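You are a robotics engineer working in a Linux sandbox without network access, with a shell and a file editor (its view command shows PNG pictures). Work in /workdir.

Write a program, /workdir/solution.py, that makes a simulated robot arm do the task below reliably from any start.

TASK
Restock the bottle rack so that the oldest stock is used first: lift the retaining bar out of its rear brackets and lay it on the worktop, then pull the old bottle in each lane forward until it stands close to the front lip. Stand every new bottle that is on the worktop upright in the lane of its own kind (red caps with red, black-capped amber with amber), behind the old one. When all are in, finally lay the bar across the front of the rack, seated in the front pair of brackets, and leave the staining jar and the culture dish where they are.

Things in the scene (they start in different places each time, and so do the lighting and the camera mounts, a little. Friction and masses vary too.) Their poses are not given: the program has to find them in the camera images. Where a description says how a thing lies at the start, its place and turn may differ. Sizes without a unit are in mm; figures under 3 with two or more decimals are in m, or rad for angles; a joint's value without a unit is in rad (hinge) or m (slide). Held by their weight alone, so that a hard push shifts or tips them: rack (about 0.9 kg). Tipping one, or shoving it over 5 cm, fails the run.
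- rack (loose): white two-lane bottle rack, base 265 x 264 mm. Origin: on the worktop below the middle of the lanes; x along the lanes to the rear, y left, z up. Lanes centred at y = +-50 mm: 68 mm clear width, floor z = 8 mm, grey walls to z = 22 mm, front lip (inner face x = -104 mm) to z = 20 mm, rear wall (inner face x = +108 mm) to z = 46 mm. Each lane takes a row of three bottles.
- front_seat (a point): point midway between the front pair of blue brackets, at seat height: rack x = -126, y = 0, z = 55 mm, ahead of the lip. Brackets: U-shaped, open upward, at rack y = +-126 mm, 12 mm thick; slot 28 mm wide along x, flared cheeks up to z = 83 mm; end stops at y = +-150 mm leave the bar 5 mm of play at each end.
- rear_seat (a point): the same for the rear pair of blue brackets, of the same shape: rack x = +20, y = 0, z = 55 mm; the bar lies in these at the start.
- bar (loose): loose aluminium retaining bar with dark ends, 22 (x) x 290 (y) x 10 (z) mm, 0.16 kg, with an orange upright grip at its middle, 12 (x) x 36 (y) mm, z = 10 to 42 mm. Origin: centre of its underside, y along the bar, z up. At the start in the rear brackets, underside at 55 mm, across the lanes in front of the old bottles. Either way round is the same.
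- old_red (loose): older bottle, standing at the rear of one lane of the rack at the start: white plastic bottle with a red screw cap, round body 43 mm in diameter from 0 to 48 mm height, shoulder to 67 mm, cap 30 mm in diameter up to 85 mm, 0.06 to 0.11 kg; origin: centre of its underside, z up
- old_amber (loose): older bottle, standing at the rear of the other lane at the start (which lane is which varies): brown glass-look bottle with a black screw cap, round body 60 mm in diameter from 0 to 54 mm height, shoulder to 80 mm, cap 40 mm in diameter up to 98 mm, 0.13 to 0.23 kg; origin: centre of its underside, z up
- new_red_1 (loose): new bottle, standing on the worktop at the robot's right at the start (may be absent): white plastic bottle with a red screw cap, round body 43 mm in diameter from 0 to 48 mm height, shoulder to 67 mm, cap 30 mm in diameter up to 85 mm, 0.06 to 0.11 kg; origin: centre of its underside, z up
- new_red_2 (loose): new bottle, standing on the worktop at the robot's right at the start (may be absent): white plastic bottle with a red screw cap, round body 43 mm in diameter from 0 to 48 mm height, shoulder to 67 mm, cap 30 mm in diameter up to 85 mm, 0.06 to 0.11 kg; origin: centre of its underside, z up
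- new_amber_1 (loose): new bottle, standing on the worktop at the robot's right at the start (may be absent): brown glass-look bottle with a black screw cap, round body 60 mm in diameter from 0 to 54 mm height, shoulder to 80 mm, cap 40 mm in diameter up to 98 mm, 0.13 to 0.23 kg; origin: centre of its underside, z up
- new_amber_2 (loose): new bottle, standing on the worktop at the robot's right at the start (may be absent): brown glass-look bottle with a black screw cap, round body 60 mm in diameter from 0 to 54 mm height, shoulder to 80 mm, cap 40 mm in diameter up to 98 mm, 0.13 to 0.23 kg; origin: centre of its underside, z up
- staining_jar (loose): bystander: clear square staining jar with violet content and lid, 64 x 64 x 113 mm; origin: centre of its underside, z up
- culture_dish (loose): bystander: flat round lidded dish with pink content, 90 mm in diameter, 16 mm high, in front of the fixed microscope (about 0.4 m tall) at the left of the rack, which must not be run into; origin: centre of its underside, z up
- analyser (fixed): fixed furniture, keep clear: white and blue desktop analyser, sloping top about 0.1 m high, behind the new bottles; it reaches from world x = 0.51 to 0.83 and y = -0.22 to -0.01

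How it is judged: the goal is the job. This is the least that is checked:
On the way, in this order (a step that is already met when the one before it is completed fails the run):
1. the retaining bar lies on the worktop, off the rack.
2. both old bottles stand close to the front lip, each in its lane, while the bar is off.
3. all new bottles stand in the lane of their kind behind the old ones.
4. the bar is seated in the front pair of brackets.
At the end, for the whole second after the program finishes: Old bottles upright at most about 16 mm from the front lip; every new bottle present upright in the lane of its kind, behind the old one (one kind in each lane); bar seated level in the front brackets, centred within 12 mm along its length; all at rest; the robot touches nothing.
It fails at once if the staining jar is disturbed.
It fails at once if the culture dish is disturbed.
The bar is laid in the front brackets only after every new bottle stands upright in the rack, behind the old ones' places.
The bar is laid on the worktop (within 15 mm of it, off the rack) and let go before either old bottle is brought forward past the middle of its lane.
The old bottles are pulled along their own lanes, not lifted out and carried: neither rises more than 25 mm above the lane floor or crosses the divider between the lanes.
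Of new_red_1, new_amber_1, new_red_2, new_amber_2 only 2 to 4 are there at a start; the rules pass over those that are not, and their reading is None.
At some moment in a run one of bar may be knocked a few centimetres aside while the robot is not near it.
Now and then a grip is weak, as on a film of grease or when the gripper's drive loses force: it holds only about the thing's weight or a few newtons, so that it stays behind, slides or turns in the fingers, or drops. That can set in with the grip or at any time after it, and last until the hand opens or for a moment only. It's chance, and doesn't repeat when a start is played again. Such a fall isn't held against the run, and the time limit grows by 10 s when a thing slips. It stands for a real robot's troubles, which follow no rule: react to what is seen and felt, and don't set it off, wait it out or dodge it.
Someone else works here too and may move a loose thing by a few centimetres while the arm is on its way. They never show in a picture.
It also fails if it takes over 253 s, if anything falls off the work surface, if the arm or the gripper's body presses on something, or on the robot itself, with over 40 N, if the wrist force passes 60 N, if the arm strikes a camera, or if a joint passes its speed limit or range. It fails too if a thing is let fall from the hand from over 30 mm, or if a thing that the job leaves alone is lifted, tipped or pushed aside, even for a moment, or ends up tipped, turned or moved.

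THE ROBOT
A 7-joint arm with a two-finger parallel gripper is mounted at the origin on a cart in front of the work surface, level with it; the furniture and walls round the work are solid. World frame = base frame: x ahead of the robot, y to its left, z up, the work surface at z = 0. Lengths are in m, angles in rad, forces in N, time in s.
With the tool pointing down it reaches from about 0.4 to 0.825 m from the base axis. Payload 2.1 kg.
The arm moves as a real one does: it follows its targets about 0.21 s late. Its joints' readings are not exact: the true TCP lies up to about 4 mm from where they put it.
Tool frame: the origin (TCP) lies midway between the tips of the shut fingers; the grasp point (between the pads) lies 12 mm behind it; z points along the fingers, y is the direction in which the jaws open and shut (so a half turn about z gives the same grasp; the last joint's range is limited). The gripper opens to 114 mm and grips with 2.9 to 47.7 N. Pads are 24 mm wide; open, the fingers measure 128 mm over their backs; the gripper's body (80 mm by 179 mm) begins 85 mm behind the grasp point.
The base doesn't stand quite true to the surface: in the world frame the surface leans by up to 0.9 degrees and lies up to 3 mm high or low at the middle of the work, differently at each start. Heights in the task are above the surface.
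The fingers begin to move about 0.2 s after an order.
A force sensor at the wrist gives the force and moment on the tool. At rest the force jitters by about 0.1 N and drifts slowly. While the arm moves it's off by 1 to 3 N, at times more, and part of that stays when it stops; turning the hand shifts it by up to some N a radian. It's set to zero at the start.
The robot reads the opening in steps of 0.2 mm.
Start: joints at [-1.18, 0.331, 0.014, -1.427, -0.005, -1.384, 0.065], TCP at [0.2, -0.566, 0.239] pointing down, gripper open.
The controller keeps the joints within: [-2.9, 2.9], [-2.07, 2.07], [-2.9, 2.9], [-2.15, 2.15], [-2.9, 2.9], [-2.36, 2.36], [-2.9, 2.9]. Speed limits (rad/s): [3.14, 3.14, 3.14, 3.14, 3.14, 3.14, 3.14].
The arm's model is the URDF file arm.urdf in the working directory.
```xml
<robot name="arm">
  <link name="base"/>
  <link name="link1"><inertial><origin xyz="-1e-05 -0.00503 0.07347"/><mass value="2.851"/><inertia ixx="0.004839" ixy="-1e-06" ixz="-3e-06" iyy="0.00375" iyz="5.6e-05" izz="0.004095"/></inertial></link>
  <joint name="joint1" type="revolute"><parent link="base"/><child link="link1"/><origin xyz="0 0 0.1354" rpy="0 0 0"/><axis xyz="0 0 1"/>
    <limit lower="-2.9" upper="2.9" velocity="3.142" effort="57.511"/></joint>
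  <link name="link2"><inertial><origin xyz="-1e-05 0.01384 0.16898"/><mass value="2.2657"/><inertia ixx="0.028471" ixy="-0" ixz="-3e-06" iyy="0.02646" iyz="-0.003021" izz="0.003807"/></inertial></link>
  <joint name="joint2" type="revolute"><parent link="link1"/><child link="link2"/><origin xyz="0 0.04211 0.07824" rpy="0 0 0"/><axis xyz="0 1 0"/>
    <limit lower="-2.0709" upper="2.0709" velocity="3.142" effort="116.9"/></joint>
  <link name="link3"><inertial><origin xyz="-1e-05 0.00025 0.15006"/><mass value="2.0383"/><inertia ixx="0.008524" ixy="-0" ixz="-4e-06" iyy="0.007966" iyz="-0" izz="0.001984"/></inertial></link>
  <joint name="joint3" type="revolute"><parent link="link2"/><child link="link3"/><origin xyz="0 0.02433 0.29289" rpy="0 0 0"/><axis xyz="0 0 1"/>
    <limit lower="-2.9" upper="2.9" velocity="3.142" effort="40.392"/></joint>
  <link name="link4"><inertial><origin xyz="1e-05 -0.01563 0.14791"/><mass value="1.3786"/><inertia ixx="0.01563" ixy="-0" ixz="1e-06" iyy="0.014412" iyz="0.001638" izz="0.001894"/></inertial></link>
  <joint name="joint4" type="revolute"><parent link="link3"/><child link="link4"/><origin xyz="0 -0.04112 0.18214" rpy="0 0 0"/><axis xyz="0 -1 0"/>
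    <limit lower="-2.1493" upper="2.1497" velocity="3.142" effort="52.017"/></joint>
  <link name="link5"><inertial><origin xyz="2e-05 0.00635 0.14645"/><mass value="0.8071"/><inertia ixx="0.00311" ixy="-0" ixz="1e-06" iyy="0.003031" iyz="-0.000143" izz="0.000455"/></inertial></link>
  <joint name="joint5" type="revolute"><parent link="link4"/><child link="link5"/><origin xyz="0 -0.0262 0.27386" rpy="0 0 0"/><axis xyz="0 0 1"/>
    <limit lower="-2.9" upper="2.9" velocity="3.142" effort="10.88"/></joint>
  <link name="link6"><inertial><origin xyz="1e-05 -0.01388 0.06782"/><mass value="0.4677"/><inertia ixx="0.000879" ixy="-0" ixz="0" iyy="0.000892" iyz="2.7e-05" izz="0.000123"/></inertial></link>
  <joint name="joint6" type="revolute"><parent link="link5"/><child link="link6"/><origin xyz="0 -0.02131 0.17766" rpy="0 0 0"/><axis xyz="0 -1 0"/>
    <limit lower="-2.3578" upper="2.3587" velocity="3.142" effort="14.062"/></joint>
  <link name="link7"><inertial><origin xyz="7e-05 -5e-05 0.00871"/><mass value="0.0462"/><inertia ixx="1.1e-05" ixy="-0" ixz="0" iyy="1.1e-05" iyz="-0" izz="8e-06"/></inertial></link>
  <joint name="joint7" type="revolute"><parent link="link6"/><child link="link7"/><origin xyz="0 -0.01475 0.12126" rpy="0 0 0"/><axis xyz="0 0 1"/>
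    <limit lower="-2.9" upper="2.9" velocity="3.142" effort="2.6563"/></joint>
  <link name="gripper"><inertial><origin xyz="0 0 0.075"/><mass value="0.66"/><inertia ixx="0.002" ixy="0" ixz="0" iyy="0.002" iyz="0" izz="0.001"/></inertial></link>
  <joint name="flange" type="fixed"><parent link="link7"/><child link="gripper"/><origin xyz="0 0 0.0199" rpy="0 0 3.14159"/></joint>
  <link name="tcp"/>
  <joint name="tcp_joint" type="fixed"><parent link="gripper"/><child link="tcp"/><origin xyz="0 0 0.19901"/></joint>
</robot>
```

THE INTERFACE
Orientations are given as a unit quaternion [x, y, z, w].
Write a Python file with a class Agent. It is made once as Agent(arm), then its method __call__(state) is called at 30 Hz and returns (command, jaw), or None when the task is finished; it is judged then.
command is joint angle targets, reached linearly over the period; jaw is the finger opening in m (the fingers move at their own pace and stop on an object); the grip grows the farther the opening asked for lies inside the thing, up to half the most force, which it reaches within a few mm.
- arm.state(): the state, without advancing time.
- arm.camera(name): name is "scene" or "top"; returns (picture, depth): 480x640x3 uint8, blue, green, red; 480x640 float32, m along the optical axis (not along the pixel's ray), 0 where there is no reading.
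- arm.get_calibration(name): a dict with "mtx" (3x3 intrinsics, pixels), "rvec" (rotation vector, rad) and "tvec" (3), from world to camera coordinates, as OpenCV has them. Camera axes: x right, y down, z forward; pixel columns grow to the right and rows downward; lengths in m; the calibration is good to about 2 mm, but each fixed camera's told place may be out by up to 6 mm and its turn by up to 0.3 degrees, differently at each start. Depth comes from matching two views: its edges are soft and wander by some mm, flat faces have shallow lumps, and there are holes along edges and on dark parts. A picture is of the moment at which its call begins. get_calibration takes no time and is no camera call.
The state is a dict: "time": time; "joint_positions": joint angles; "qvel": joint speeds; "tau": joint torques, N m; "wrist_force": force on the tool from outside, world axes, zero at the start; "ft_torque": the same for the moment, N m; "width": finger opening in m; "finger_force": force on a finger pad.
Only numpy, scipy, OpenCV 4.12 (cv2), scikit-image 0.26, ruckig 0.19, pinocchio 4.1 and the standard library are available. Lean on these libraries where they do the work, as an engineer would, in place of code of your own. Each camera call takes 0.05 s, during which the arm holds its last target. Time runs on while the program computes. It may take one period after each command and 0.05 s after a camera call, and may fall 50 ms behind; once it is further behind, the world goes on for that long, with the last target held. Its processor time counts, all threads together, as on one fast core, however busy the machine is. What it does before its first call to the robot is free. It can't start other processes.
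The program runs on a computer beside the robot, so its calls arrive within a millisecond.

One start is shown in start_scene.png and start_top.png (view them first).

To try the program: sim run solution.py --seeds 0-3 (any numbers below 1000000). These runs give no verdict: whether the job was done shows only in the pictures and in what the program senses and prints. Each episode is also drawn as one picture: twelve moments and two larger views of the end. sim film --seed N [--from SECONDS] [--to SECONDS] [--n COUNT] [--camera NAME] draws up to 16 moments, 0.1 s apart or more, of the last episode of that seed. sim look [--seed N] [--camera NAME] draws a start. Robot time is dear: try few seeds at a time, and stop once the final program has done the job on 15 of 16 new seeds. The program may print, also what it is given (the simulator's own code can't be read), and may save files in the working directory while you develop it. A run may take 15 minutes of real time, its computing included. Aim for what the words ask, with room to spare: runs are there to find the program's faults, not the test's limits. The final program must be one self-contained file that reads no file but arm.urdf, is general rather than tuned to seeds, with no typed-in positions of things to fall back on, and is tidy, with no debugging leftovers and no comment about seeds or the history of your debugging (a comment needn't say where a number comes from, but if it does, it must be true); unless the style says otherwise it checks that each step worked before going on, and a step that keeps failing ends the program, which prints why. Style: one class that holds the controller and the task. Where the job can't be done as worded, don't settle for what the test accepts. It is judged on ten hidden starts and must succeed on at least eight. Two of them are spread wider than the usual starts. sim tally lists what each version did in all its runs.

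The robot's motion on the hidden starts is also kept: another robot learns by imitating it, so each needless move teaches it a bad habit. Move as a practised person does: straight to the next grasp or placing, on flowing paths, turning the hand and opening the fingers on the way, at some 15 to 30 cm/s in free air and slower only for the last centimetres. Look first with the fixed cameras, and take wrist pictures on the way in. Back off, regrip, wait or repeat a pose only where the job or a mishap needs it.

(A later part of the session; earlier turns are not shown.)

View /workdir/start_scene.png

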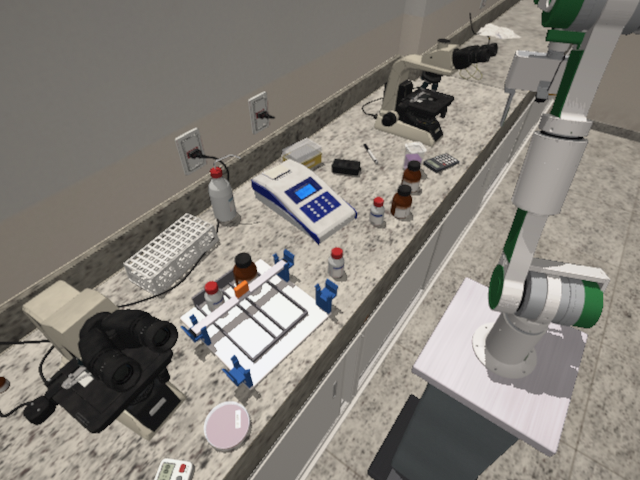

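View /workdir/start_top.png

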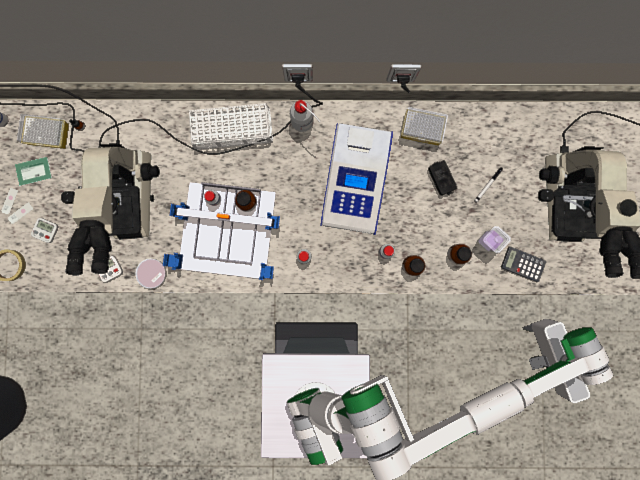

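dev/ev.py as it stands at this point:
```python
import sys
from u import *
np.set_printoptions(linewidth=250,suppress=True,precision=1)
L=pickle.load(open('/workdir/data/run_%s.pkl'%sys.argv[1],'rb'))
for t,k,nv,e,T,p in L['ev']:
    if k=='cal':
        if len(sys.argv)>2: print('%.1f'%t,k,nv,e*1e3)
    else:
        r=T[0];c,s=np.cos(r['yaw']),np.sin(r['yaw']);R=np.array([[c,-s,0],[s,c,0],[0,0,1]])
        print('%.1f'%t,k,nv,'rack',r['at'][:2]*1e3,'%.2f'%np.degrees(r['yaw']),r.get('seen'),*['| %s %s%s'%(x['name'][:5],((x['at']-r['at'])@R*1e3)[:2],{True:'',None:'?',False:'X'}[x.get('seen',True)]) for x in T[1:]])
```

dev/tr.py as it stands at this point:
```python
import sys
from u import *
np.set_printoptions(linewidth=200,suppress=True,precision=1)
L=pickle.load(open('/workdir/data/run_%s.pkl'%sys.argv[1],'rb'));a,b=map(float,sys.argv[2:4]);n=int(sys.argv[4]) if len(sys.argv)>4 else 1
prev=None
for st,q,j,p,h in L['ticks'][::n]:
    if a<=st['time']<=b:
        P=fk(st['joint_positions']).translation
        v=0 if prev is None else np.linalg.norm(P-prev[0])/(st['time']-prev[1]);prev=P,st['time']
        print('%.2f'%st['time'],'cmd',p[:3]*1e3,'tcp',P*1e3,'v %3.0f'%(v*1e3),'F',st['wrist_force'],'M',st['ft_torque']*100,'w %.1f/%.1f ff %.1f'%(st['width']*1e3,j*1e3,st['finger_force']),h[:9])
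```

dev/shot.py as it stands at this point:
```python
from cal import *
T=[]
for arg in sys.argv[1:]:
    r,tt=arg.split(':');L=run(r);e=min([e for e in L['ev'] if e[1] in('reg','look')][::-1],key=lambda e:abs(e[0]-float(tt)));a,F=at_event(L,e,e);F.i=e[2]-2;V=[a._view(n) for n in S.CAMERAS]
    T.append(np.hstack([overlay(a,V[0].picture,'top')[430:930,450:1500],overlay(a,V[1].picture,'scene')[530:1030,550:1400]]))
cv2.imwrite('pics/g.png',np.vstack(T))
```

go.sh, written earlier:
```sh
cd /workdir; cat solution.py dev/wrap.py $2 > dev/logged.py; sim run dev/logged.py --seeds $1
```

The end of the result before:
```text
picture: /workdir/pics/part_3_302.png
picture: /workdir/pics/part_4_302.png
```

```bash
cd /workdir; cat > dev/exp3.py <<'E'
_L=Agent
class Agent(_L):
    def _seat(s,bar):
        yield from super()._seat(bar)
        print(vars(s.grip));yield from s._wait(.6);s._look();raise Failure('x')
E
bash dev/go.sh 302 dev/exp3.py | tee /tmp/o; id=$(grep -o 'run_[0-9]*' /tmp/o | cut -c5-); python3 dev/ev.py $id | tail -7 | cut -c1-90; python3 dev/tr.py $id 52.3 57.2 2 | cut -c1-150; python3 dev/shot.py $id:50 $id:52.9 $id:56.4
```

View /workdir/pics/g.png

```text
seed 302: ran (60.19 s, 1.44 s of it while the program computed)
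  peaks (forces smoothed over 0.04 s; joint_speed as a share of its limit): {'wrist_N': 8.32, 'joint_speed': 0.46}; upsets: ['new_red_1 was moved 35 mm at 1.6 s']
  printed:
    28.6 s, new red bottle: the grip is weak, so it is renewed
    {'pose': array([ 0.6, -0.2,  0. ,  1.3,  0. ]), 'width': 0.036, 'play': 0.024, 'twist': 1.5707963267948966, 'crowding': np.float64(0.0), 'offset': array([ 0., -0., -0.]), 'tilt': np.float64(-0.0)}
    Stopped: x.
    /workdir/data/run_65277.pkl
       bar [-124.4    0.3   55. ] None 
       new red bottle [-9.2 51.7  8. ] True 
       new red bottle [59.6 50.5  8. ] True 
       old red bottle [-77.   50.7   8. ] True 
       new amber bottle [ 69.2 -49.3   8. ] True 
       new amber bottle [ -0.5 -50.4   8. ] True 
       old amber bottle [-69.8 -49.1   8. ] True 
seed 302 drawn, picture: /workdir/pics/film_97_302.png
1 run
49.1 check 47 rack [570.8 194.7] 0.99 True | bar [  -6.6 -421.1] | new r [-9.1 51.6] | new
50.7 look 49 rack [570.9 194.5] 0.98 True | bar [  -6.7 -420.9] | new r [-9.2 51.7] | new 
52.8 check 50 rack [570.9 194.5] 0.98 True | bar [  -6.7 -420.9] | new r [-9.2 51.7] | new
54.0 look 52 rack [570.8 194.8] 0.99 True | bar [  -6.7 -421.1] | new r [-9.1 51.5] | new 
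56.6 check 53 rack [570.8 194.8] 0.99 True | bar [  -6.7 -421.1] | new r [-9.1 51.5] | new
57.7 look 55 rack [570.8 194.6] 1.07 True | bar [-124.4    0.3] | new r [-9.1 51.7] | new 
58.6 look 57 rack [570.9 194.6] 1.07 True | bar [-124.4    0.3]? | new r [-9.2 51.7] | new
52.35 cmd [599.  -77.4 153. ] tcp [612.4 -12.6 142.8] v   0 F [-2.8  0.4  0.3] M [-1.   0.3 -1.7] w 60.1/60.0 ff 0.0 
52.42 cmd [595.5 -95.8 153. ] tcp [609.  -31.  142.8] v 280 F [ 0.1  0.8 -0.2] M [-0.4 -1.7 -1.5] w 60.1/60.0 ff 0.0 
52.48 cmd [ 592.1 -114.1  153. ] tcp [605.5 -49.4 142.7] v 281 F [0.2 3.6 0.1] M [-0.2  0.3 -3.4] w 60.1/60.0 ff 0.0 
52.55 cmd [ 588.6 -132.5  153. ] tcp [602.1 -67.7 142.6] v 280 F [-1.8  0.7 -0.2] M [-0.   1.2 -2.4] w 60.1/60.0 ff 0.0 
52.62 cmd [ 585.2 -150.8  153. ] tcp [598.7 -86.1 142.6] v 280 F [-0.3 -0.5  0.6] M [ 0.6  0.2 -1. ] w 60.1/60.0 ff 0.0 
52.68 cmd [ 581.8 -169.1  153. ] tcp [ 595.3 -104.5  142.5] v 281 F [-1.3  1.3 -0.3] M [ 0.3 -0.4 -1.1] w 60.1/60.0 ff 0.0 
52.75 cmd [ 578.4 -186.9  153. ] tcp [ 591.8 -122.9  142.4] v 280 F [-1.2  0.  -0.7] M [-1.3 -0.9 -2. ] w 60.1/60.0 ff 0.0 
52.87 cmd [ 575.5 -202.5  152.7] tcp [ 584.3 -154.6  142.5] v 280 F [-1.9  1.1 -0.4] M [-2.4  0.7 -1.4] w 60.1/60.0 ff 0.0 
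52.93 cmd [ 573.4 -215.   150.6] tcp [ 579.6 -171.9  142.7] v 269 F [-1.7 -0.9 -0.4] M [-8.9  1.3 -1.5] w 60.1/60.0 ff 0.0 
53.00 cmd [ 571.9 -223.9  145.3] tcp [ 575.6 -184.8  142.8] v 203 F [-0.4  0.2 -0.9] M [-4.7  0.9 -2.1] w 60.1/60.0 ff 0.0 
53.07 cmd [ 570.8 -229.4  136.4] tcp [ 573.1 -195.8  141.8] v 169 F [-1.  -0.3  0.6] M [-0.9 -1.7 -3. ] w 60.1/60.0 ff 0.0 
53.13 cmd [ 570.1 -231.7  124.2] tcp [ 571.2 -206.9  139.5] v 173 F [-2.  -0.8  0.3] M [-0.   0.5 -2. ] w 60.1/60.0 ff 0.0 
53.20 cmd [ 569.9 -232.2  109.9] tcp [ 569.5 -217.6  135.1] v 175 F [-3.1  0.4  0.7] M [-1.6  3.9 -1.2] w 60.1/60.0 ff 0.0 
53.27 cmd [ 569.9 -232.2   95.2] tcp [ 570.  -226.6  129. ] v 162 F [-0.5  0.3  0.2] M [-7.1  1.9 -1. ] w 60.1/60.0 ff 0.0 
53.33 cmd [ 569.9 -232.2   80.6] tcp [ 571.1 -230.6  119.1] v 162 F [-2.1  0.4  0.1] M [-5.5 -0.3 -2.6] w 60.1/60.0 ff 0.0 
53.40 cmd [ 569.9 -232.2   66. ] tcp [ 571.7 -232.2  107. ] v 184 F [-1.8  0.1  0.6] M [ 1.9 -0.9 -1.8] w 60.1/60.0 ff 0.0 
53.47 cmd [ 569.9 -232.2   52.5] tcp [ 571.4 -233.4   93.7] v 200 F [-0.9  1.2  0.3] M [0.2 0.7 0.2] w 60.1/60.0 ff 0.0 
53.53 cmd [ 569.9 -232.2   41.8] tcp [ 570.6 -234.    79.8] v 209 F [-1.2  1.8  1. ] M [-1.1  0.7 -1.6] w 60.1/60.0 ff 0.0 
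53.60 cmd [ 569.9 -232.2   34.7] tcp [ 569.7 -234.1   66. ] v 208 F [-2.6  0.1 -1.3] M [-0.1 -0.  -1.6] w 60.1/60.0 ff 0.0 
53.67 cmd [ 569.9 -232.2   31. ] tcp [ 569.3 -234.1   53.2] v 192 F [-1.4  0.9 -1.3] M [ 1.7  1.  -1.6] w 60.1/60.0 ff 0.0 
53.73 cmd [ 569.9 -232.2   30. ] tcp [ 569.3 -234.1   42.4] v 161 F [-2.2  0.8 -0.8] M [ 1.7 -0.7 -2.8] w 60.1/60.0 ff 0.0 
53.80 cmd [ 569.9 -232.2   30. ] tcp [ 569.3 -234.1   33.8] v 129 F [-1.5  0.7 -1. ] M [-0.7  0.4 -1.9] w 60.1/60.0 ff 0.0 
53.87 cmd [ 569.9 -232.2   30. ] tcp [ 569.  -234.    27.7] v  92 F [-2.2  0.4 -0.8] M [ 1.2 -1.4 -0. ] w 60.1/29.0 ff 0.0 
53.93 cmd [ 569.9 -232.2   30. ] tcp [ 568.8 -234.    23.8] v  58 F [-2.7  0.2 -0.1] M [ 0.7 -0.7 -1.7] w 60.1/29.0 ff 0.0 
54.16 cmd [ 569.9 -232.2   30. ] tcp [ 568.8 -233.3   19. ] v  22 F [-1.8  0.2 -0. ] M [ 0.7 -0.4 -1.5] w 48.5/29.0 ff 0.0 
54.23 cmd [ 569.9 -232.2   30. ] tcp [ 568.8 -232.9   18.5] v   9 F [-0.9  0.1 -0.3] M [ 5.3 20.4 -1.3] w 39.8/29.0 ff 1.2 
54.29 cmd [ 569.9 -232.2   30.3] tcp [ 568.6 -232.7   18.3] v   6 F [-1.8  0.4  1.4] M [ 1.8 21.  -0.7] w 35.9/29.0 ff 23.9 bar
54.36 cmd [ 569.9 -232.2   32.4] tcp [ 568.6 -232.7   18.3] v   0 F [-2.   0.5  1.9] M [10.8 26.7  0.6] w 35.9/29.0 ff 23.9 bar
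54.42 cmd [ 569.9 -232.2   37.7] tcp [ 568.6 -232.7   18.3] v   0 F [-2.1  0.8  2.2] M [12.4 27.2  2.3] w 35.9/29.0 ff 23.9 bar
54.49 cmd [ 569.9 -232.2   46.6] tcp [ 568.6 -232.7   18.3] v   0 F [-1.7  0.8  1.9] M [10.6 19.9  4.2] w 35.9/29.0 ff 23.9 bar
54.56 cmd [ 569.9 -232.2   58.8] tcp [ 568.4 -232.6   18.4] v   3 F [-1.3 -0.  -2. ] M [-4.2  3.5  1.6] w 35.9/29.0 ff 23.8 bar
54.62 cmd [ 569.9 -232.2   73.1] tcp [ 566.9 -232.1   21.1] v  47 F [-1.5 -0.4 -2.7] M [-2.1  1.7 -1.4] w 35.9/29.0 ff 23.8 bar
54.69 cmd [ 569.9 -232.2   87.8] tcp [ 564.  -231.3   28.8] v 123 F [-2.   0.6 -2.4] M [ 1.4  2.5 -1.4] w 35.9/29.0 ff 23.8 bar
54.76 cmd [ 569.9 -232.2  102.4] tcp [ 565.1 -231.8   39.9] v 169 F [-1.7 -0.5 -2.2] M [-1.1 -0.6 -0.9] w 35.9/29.0 ff 23.8 bar
54.83 cmd [ 569.9 -232.2  117.1] tcp [ 567.6 -232.7   53. ] v 199 F [-2.   0.4 -2. ] M [-1.1  0.4 -1.8] w 35.9/29.0 ff 23.8 bar
54.89 cmd [ 569.9 -232.   131.7] tcp [ 568.6 -233.1   66.6] v 205 F [-1.4  0.1 -1.2] M [-1.  -1.2 -1.2] w 35.9/29.0 ff 23.8 bar
54.96 cmd [ 569.3 -230.3  145.6] tcp [ 568.2 -233.    80.4] v 209 F [-0.3  0.5 -2.1] M [ 0.   0.1 -0.8] w 35.9/29.0 ff 23.8 bar
55.02 cmd [ 568.  -225.9  157.1] tcp [ 567.8 -232.9   94.6] v 213 F [-1.1  1.  -0.9] M [-1.1 -0.3 -1.8] w 35.9/29.0 ff 23.8 bar
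55.09 cmd [ 565.6 -218.1  165. ] tcp [ 567.5 -232.7  108.7] v 212 F [-1.  1. -2.] M [-1.  -0.3 -2.6] w 35.9/29.0 ff 23.8 bar
55.16 cmd [ 562.1 -206.9  169.4] tcp [ 567.1 -232.4  122. ] v 199 F [-1.   1.1 -2.6] M [-3.6 -7.4 -1.9] w 35.9/29.0 ff 23.8 bar
55.23 cmd [ 557.7 -192.3  170.9] tcp [ 564.7 -230.7  133.5] v 178 F [-2.8 -2.  -2.3] M [-15.9   2.5  -2.5] w 35.9/29.0 ff 23.8 bar
55.29 cmd [ 552.5 -175.5  171. ] tcp [ 562.3 -224.4  143.1] v 175 F [-3.3 -1.5 -2. ] M [-9.7  6.2 -1.9] w 35.9/29.0 ff 23.8 bar
55.36 cmd [ 547.  -157.7  171. ] tcp [ 561.7 -214.1  150.4] v 191 F [-1.1 -0.7 -0.5] M [-5.9  2.  -0.1] w 35.9/29.0 ff 23.8 bar
55.42 cmd [ 541.5 -139.9  171. ] tcp [ 559.  -201.3  154.5] v 205 F [-0.5 -1.4 -1.6] M [-4.1 -0.7 -1.1] w 35.9/29.0 ff 23.8 bar
55.49 cmd [ 536. -122.  171.] tcp [ 554.  -186.4  156.6] v 238 F [-1.3  0.3 -1.5] M [-2.2  2.2  0. ] w 35.9/29.0 ff 23.8 bar
55.56 cmd [ 530.5 -104.2  171. ] tcp [ 549.3 -169.8  157.8] v 259 F [-1.3  0.8  0.1] M [ 0.2  0.2 -1.2] w 35.9/29.0 ff 23.8 bar
55.62 cmd [525.1 -86.3 171. ] tcp [ 544.4 -152.7  158.5] v 267 F [-2.4  0.7 -0.7] M [-2.4  0.1 -2.5] w 35.9/29.0 ff 23.8 bar
55.69 cmd [519.6 -68.5 171. ] tcp [ 539.2 -135.2  159. ] v 274 F [-1.2  1.  -0.8] M [-1.4  2.4 -0.2] w 35.9/29.0 ff 23.8 bar
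55.76 cmd [514.1 -50.7 171. ] tcp [ 533.9 -117.4  159.2] v 279 F [-2.   0.6 -1.5] M [-0.   1.8 -1.1] w 35.9/29.0 ff 23.8 bar
55.83 cmd [508.6 -32.8 171. ] tcp [528.3 -99.3 159.3] v 283 F [-2.2  0.2  0.2] M [-1.1  0.4 -1.3] w 35.9/29.0 ff 23.8 bar
55.89 cmd [503.1 -15.  171. ] tcp [522.5 -81.2 159.4] v 286 F [-1.2 -1.2 -1. ] M [-2.4  1.4 -2.2] w 35.9/29.0 ff 23.8 bar
55.96 cmd [497.6   2.9 171. ] tcp [516.6 -62.9 159.5] v 289 F [-2.1  1.2 -1.2] M [-2.1  1.2 -2.1] w 35.9/29.0 ff 23.8 bar
56.02 cmd [492.1  20.7 171. ] tcp [510.7 -44.5 159.5] v 289 F [-3.6  1.7 -3. ] M [-3.1  2.9 -2.2] w 35.9/29.0 ff 23.8 bar
56.09 cmd [486.6  38.5 171. ] tcp [505.5 -26.2 159.5] v 286 F [-0.8  1.2 -1.7] M [ 5.   0.9 -1.4] w 35.9/29.0 ff 23.8 bar
56.16 cmd [481.1  56.4 171. ] tcp [500.   -8.7 159.5] v 276 F [-0.7  0.4 -2. ] M [-1.6  0.7 -2.5] w 35.9/29.0 ff 23.8 bar
56.23 cmd [475.7  74.2 171. ] tcp [494.6   9.2 159.5] v 280 F [-0.6  1.7 -1.6] M [-1.4  2.9 -0.5] w 35.9/29.0 ff 23.8 bar
56.29 cmd [470.2  92.1 171. ] tcp [489.2  27.1 159.5] v 280 F [-0.5  1.9 -1. ] M [-0.9  1.4 -0.8] w 35.9/29.0 ff 23.8 bar
56.36 cmd [464.7 109.9 171. ] tcp [483.8  44.9 159.5] v 279 F [-0.3  0.1 -2.8] M [-0.5  2.3 -0.5] w 35.9/29.0 ff 23.8 bar
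56.42 cmd [459.2 127.7 171. ] tcp [478.4  62.7 159.5] v 279 F [-0.5  0.7 -2. ] M [-3.   0.1 -1.5] w 35.9/29.0 ff 23.8 bar
56.49 cmd [453.8 145.2 171. ] tcp [473.   80.6 159.5] v 279 F [-0.8  0.8 -1. ] M [-0.   1.5 -0.9] w 35.9/29.0 ff 23.8 bar
56.56 cmd [449.  160.9 171. ] tcp [467.6  98.4 159.5] v 279 F [-1.6  1.  -1.3] M [0.1 1.  0.6] w 35.9/29.0 ff 23.8 bar
56.67 cmd [445.1 173.7 170. ] tcp [458.6 127.8 159.5] v 264 F [-2.5  2.3 -3. ] M [10.   3.4  0.2] w 35.9/29.0 ff 23.8 bar
56.74 cmd [442.2 183.  166.4] tcp [454.6 140.3 159.4] v 197 F [-1.   0.4 -1. ] M [-3.9  2.4 -1.8] w 35.9/29.0 ff 23.8 bar
56.81 cmd [440.4 189.  159.3] tcp [450.7 152.9 159.2] v 198 F [-0.7  0.6 -1.9] M [-0.6  1.8  0.7] w 35.9/29.0 ff 23.8 bar
56.88 cmd [439.5 191.8 148.9] tcp [447.4 164.3 158.6] v 178 F [-1.2  1.7 -0.1] M [ 1.3  4.6 -1.9] w 35.9/29.0 ff 23.8 bar
56.94 cmd [439.3 192.5 136.5] tcp [444.8 173.8 155.6] v 154 F [-0.6  0.9  1. ] M [ 3.9  4.7 -1.7] w 35.9/29.0 ff 23.8 bar
57.01 cmd [439.3 192.5 124. ] tcp [442.8 180.7 149.7] v 140 F [-0.   0.5 -0.9] M [ 2.9  4.5 -1.1] w 35.9/29.0 ff 23.8 bar
57.08 cmd [439.3 192.5 113.1] tcp [441.5 185.3 141.2] v 146 F [-0.8  0.5 -0.9] M [2.3 3.2 0.4] w 35.9/29.0 ff 23.8 bar
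57.14 cmd [439.3 192.5 105.4] tcp [440.7 187.9 131. ] v 158 F [ 0.1  0.3 -2.5] M [0.9 3.7 1.3] w 35.9/29.0 ff 23.8 bar
```

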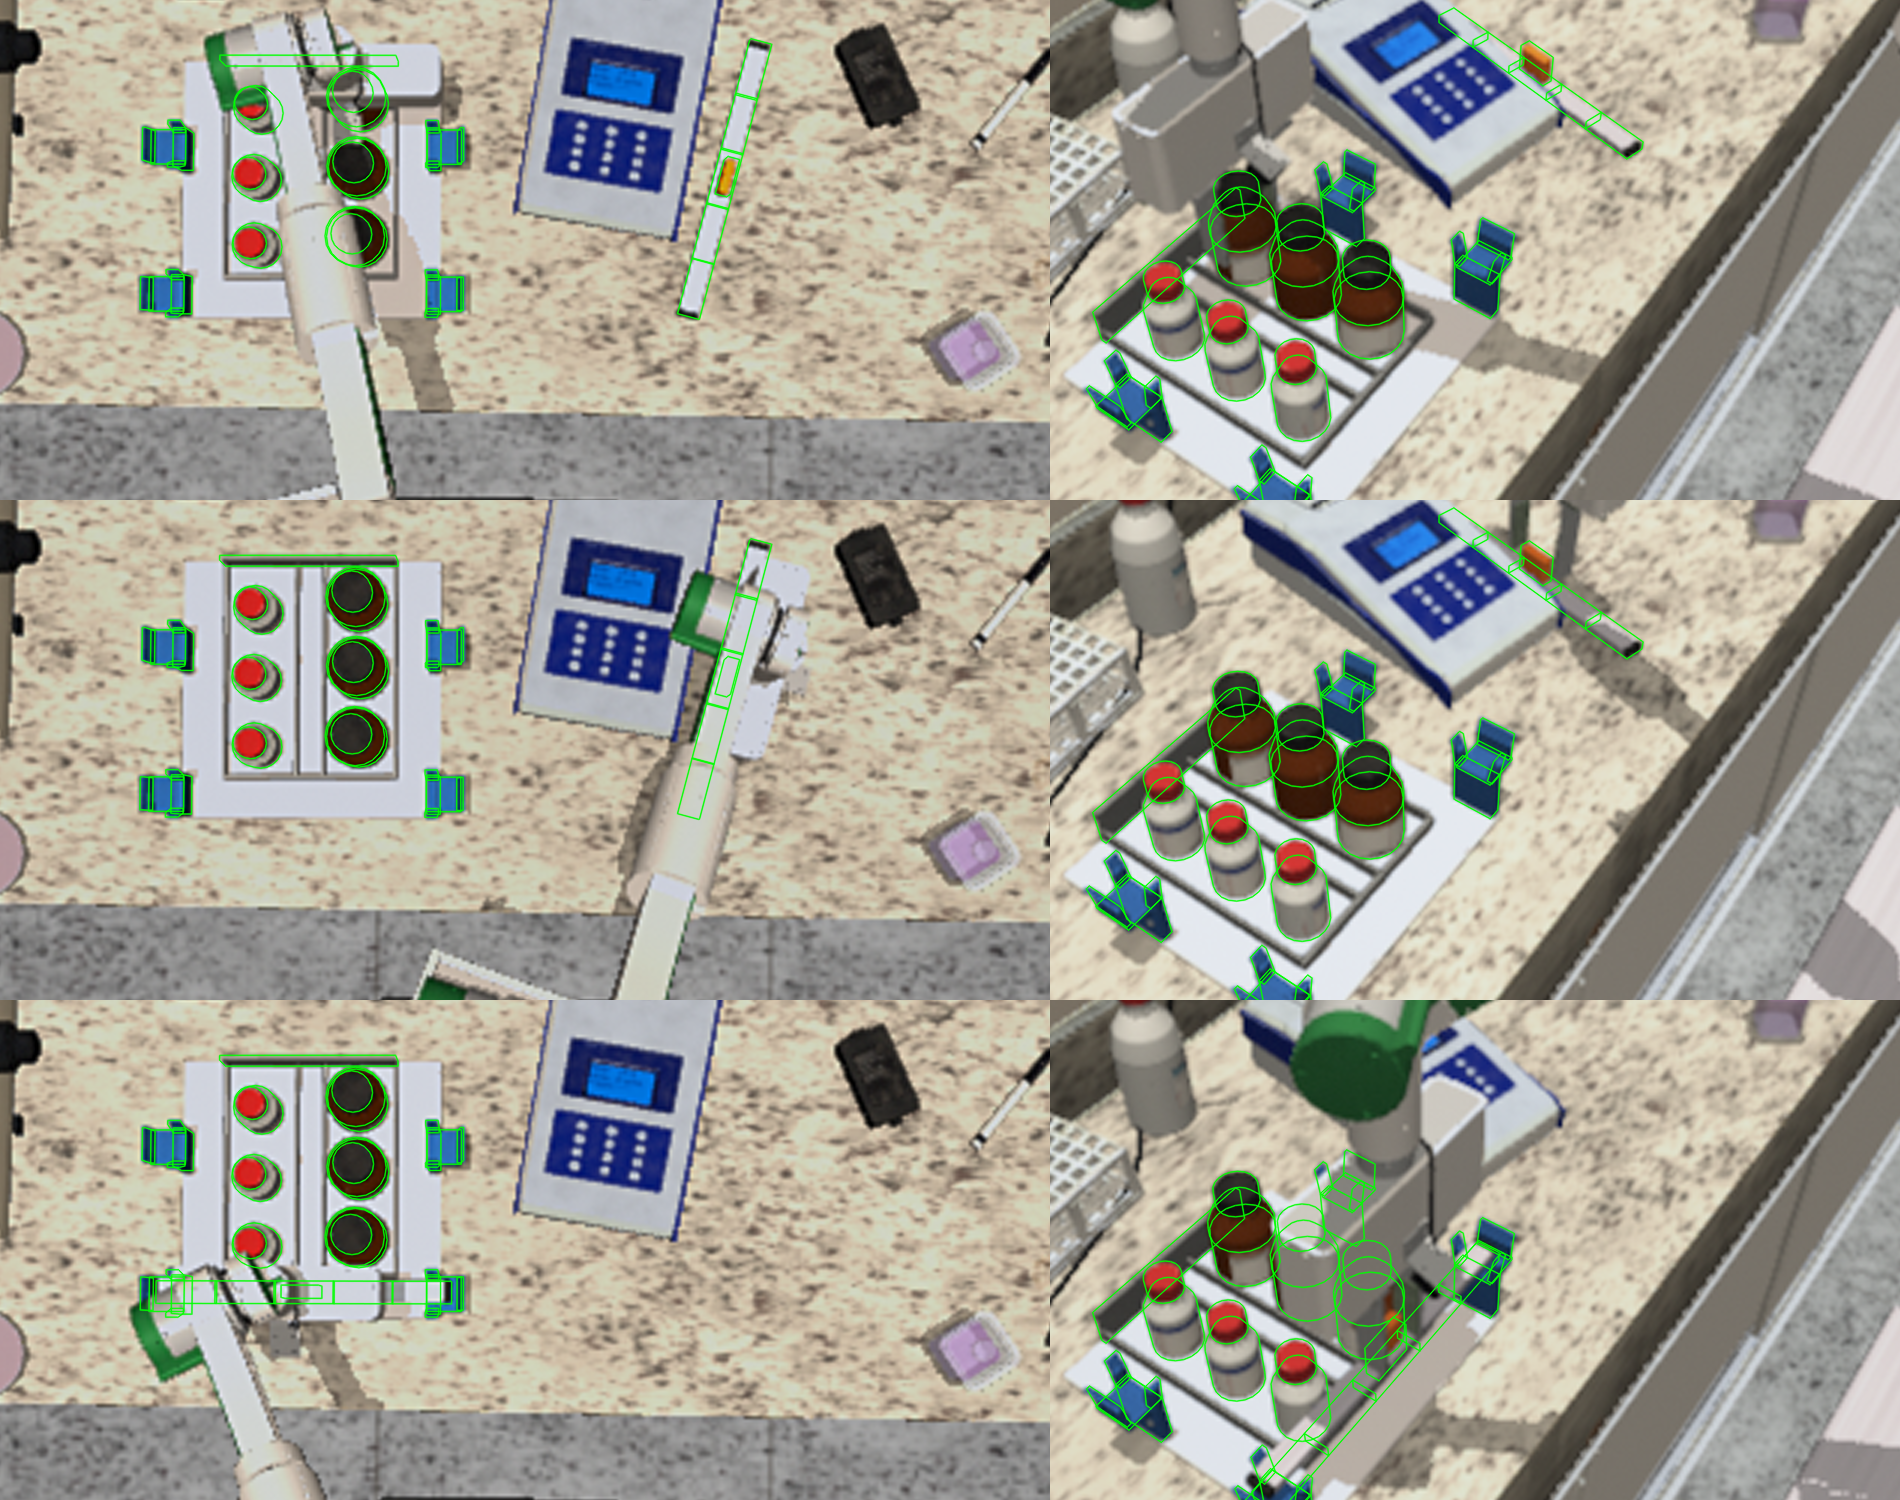

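```bash
cd /workdir; python3 dev/tr.py 65277 57.0 58.7 1 | cut -c1-150; python3 - <<'E'
import pickle,numpy as np
L=pickle.load(open('/workdir/data/run_65277.pkl','rb'))
for st,q,j,p,h in L['ticks']:
    if 56.8<st['time']<57.9: print('%.2f'%st['time'],np.degrees([p[3],st['joint_positions'][6],q[6]]).round(1),end=' | ')
E
sim film --seed 302 --from 57.2 --to 58.7 --n 4
```

View /workdir/pics/part_3_302.png

View /workdir/pics/film_97_302.png

```text
57.01 cmd [439.3 192.5 124. ] tcp [442.8 180.7 149.7] v   0 F [-0.   0.5 -0.9] M [ 2.9  4.5 -1.1] w 35.9/29.0 ff 23.8 bar
57.04 cmd [439.3 192.5 118.2] tcp [442.  183.3 145.7] v 143 F [-0.1  0.1 -0.9] M [ 4.7  3.6 -2.1] w 35.9/29.0 ff 23.8 bar
57.08 cmd [439.3 192.5 113.1] tcp [441.5 185.3 141.2] v 150 F [-0.8  0.5 -0.9] M [2.3 3.2 0.4] w 35.9/29.0 ff 23.8 bar
57.11 cmd [439.3 192.5 108.8] tcp [441.  186.8 136.2] v 156 F [-1.   0.5 -2.3] M [1.  2.1 0.4] w 35.9/29.0 ff 23.8 bar
57.14 cmd [439.3 192.5 105.4] tcp [440.7 187.9 131. ] v 161 F [ 0.1  0.3 -2.5] M [0.9 3.7 1.3] w 35.9/29.0 ff 23.8 bar
57.17 cmd [439.3 192.5 102.8] tcp [440.4 188.8 125.7] v 163 F [-0.5  1.  -1.6] M [ 0.3  2.4 -1.7] w 35.9/29.0 ff 23.8 bar
57.21 cmd [439.3 192.5 100.9] tcp [440.1 189.4 120.4] v 160 F [-0.8 -0.1 -1.8] M [-0.5  3.3 -1.4] w 35.9/29.0 ff 23.8 bar
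57.24 cmd [439.3 192.5  99.3] tcp [439.9 189.8 115.3] v 152 F [-0.2 -0.4 -1.6] M [-1.1  2.4 -0.9] w 35.9/29.0 ff 23.8 bar
57.27 cmd [439.3 192.5  98. ] tcp [439.8 190.1 110.6] v 141 F [-0.7 -0.9 -2. ] M [-1.6  1.5 -0.6] w 35.9/29.0 ff 23.8 bar
57.31 cmd [439.3 192.5  96.6] tcp [439.7 190.3 106.4] v 127 F [-0.9  0.3 -2.8] M [-1.2  2.9 -1.3] w 35.9/29.0 ff 23.8 bar
57.34 cmd [439.3 192.5  95.3] tcp [439.7 190.5 102.5] v 116 F [-0.8 -0.1 -2.4] M [-1.7  1.4 -1. ] w 35.9/29.0 ff 23.8 bar
57.38 cmd [439.3 192.5  94. ] tcp [439.6 190.6  99.1] v 104 F [-1.8  0.9 -1.9] M [-2.8  4.  -0.7] w 35.9/29.0 ff 23.8 bar
57.41 cmd [439.3 192.5  92.6] tcp [439.4 190.7  96. ] v  93 F [-1.5  0.1 -2.1] M [-0.5  3.1 -0.1] w 35.9/29.0 ff 23.8 bar
57.44 cmd [439.3 192.5  91.3] tcp [439.3 190.7  93.3] v  82 F [-0.8  0.5 -1.4] M [-2.6  3.5 -1. ] w 35.9/29.0 ff 23.8 bar
57.48 cmd [439.3 192.5  90. ] tcp [439.1 190.8  90.8] v  73 F [-0.6  0.4 -1. ] M [-1.   2.5  0.3] w 35.9/29.0 ff 23.8 bar
57.51 cmd [439.3 192.5  88.7] tcp [439.1 191.   88.9] v  60 F [-2.7 -1.3  4.1] M [45.4  8.8  0.9] w 35.9/29.0 ff 23.9 bar
57.54 cmd [440.9 192.5 100.5] tcp [439.8 191.1  87.9] v  35 F [-4.  -0.6  7.6] M [77.6 47.9  1. ] w 35.9/29.0 ff 24.0 bar
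57.58 cmd [440.9 192.5 100.5] tcp [439.9 190.9  86.6] v  41 F [-4.1 -0.8  7.6] M [90.8 66.   1.3] w 35.9/29.0 ff 24.1 bar
57.61 cmd [440.9 192.5 100.5] tcp [439.8 190.7  85.2] v  42 F [-4.5 -1.4  6.2] M [64.  49.   1.2] w 35.9/60.0 ff 24.2 
57.64 cmd [440.9 192.5 100.5] tcp [439.7 190.7  84.9] v  10 F [-3.7 -1.1  6.9] M [73.6 53.2  0.6] w 36.1/60.0 ff 24.3 
57.67 cmd [440.9 192.5 100.5] tcp [439.8 190.7  85. ] v   6 F [-3.7 -1.1  7.5] M [64.1 51.9  0.8] w 36.1/60.0 ff 24.3 
57.71 cmd [440.9 192.5 100.5] tcp [439.7 190.7  85. ] v   5 F [-3.5 -0.9  7.3] M [77.3 41.1  1.2] w 36.1/60.0 ff 24.3 
57.74 cmd [440.9 192.5 100.5] tcp [439.6 190.7  85. ] v   3 F [-2.9 -0.4  6.6] M [82.  28.7  0.6] w 36.1/60.0 ff 24.3 
57.93 cmd [440.9 192.5 100.5] tcp [439.5 189.9  85.3] v   4 F [-0.9  0.4 -0.5] M [-3.1 -1.  -0.2] w 47.3/60.0 ff 0.0 
57.97 cmd [440.9 192.5 100.5] tcp [439.2 189.8  85.4] v  10 F [-1.2  0.5  0.2] M [-0.9  1.8 -1.5] w 51.7/60.0 ff 0.0 
58.00 cmd [440.9 192.5 100.5] tcp [439.1 189.8  85.5] v   6 F [-1.4  0.7 -0. ] M [-1.9  0.  -1.3] w 55.7/60.0 ff 0.0 
58.03 cmd [440.9 192.5 100.5] tcp [438.9 190.   85.6] v   7 F [-1.   0.7  0.1] M [-0.9  0.3 -1.5] w 57.8/60.0 ff 0.0 
58.07 cmd [440.9 192.5 100.5] tcp [439.  190.1  85.8] v   7 F [-1.   0.8  0. ] M [-0.9  1.3 -1.2] w 58.9/60.0 ff 0.0 
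58.10 cmd [440.9 192.5 100.5] tcp [439.  190.3  86. ] v   9 F [-0.6  0.8 -0.3] M [-1.1  0.2 -0.2] w 59.4/60.0 ff 0.0 
58.13 cmd [440.9 192.5 100.5] tcp [439.1 190.5  86.3] v  10 F [-0.8  0.7 -0.3] M [-1.  -0.8 -1.4] w 59.6/60.0 ff 0.0 
58.17 cmd [440.9 192.5 100.5] tcp [439.2 190.6  86.5] v   9 F [-0.8  1.1 -0.1] M [-1.3 -0.6 -1.5] w 59.9/60.0 ff 0.0 
58.20 cmd [440.9 192.5 100.5] tcp [439.3 190.6  86.7] v   7 F [-0.7  0.7 -0.3] M [-1.8  1.9 -0.9] w 59.9/60.0 ff 0.0 
58.23 cmd [440.9 192.5 100.5] tcp [439.4 190.7  86.9] v   7 F [-0.9  0.8 -0.1] M [-1.3  0.8 -1.1] w 59.9/60.0 ff 0.0 
58.27 cmd [440.9 192.5 100.5] tcp [439.5 190.8  87.1] v   6 F [-1.   0.6  0. ] M [-1.7  0.3 -1.9] w 59.9/60.0 ff 0.0 
58.30 cmd [440.9 192.5 100.5] tcp [439.5 190.8  87.3] v   5 F [-0.9  0.5 -0.1] M [-0.9  0.8 -1.5] w 59.9/60.0 ff 0.0 
58.33 cmd [440.9 192.5 100.5] tcp [439.6 190.9  87.4] v   4 F [-0.9  0.2 -0.1] M [-0.4 -0.7 -1.9] w 59.9/60.0 ff 0.0 
58.37 cmd [440.9 192.5 100.5] tcp [439.6 190.9  87.5] v   3 F [-1.   0.4 -0.2] M [-1.6  1.1 -0.3] w 60.1/60.0 ff 0.0 
58.40 cmd [440.9 192.5 100.5] tcp [439.7 191.   87.6] v   3 F [-0.9  0.2 -0.3] M [-0.6  1.2 -0. ] w 60.1/60.0 ff 0.0 
58.43 cmd [440.9 192.5 100.5] tcp [439.7 191.   87.6] v   2 F [-1.   0.4 -0.2] M [ 0.4 -0.4 -0.4] w 60.1/60.0 ff 0.0 
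58.47 cmd [440.9 192.5 100.5] tcp [439.7 191.   87.7] v   2 F [-0.8  0.3 -0.2] M [-1.5 -0.  -0.9] w 60.1/60.0 ff 0.0 
58.50 cmd [440.9 192.5 100.5] tcp [439.7 191.   87.8] v   1 F [-0.9  0.1 -0.2] M [ 0.2  2.5 -0.5] w 60.1/60.0 ff 0.0 
58.53 cmd [440.9 192.5 100.5] tcp [439.7 191.   87.8] v   1 F [-0.8  0.  -0.3] M [-2.6  0.9  0.4] w 60.1/60.0 ff 0.0 
56.81 [ 2.1 16.1 25.8] | 56.84 [ 1.6 17.8 26.5] | 56.88 [ 1.3 19.4 27. ] | 56.91 [ 1.1 20.8 27.2] | 56.94 [ 1.  22.1 27.3] | 56.98 [ 1.  23.2 27.3] | 57.01 [ 1.  24.2 27.4] | 57.04 [ 1.  25.  27.4] | 57.08 [ 1.  25.6 27.4] | 57.11 [ 1.  26.2 27.4] | 57.14 [ 1.  26.6 27.4] | 57.17 [ 1.  26.9 27.4] | 57.21 [ 1.  27.1 27.4] | 57.24 [ 1.  27.3 27.4] | 57.27 [ 1.  27.4 27.4] | 57.31 [ 1.  27.5 27.4] | 57.34 [ 1.  27.5 27.4] | 57.38 [ 1.  27.5 27.4] | 57.41 [ 1.  27.5 27.4] | 57.44 [ 1.  27.5 27.4] | 57.48 [ 1.  27.5 27.4] | 57.51 [ 1.  27.5 27.4] | 57.54 [ 1.  27.1 27.4] | 57.58 [ 1.  27.2 27.4] | 57.61 [ 1.  27.4 27.4] | 57.64 [ 1.  27.4 27.4] | 57.67 [ 1.  27.3 27.4] | 57.71 [ 1.  27.4 27.4] | 57.74 [ 1.  27.4 27.4] | picture: /workdir/pics/part_5_302.png
```

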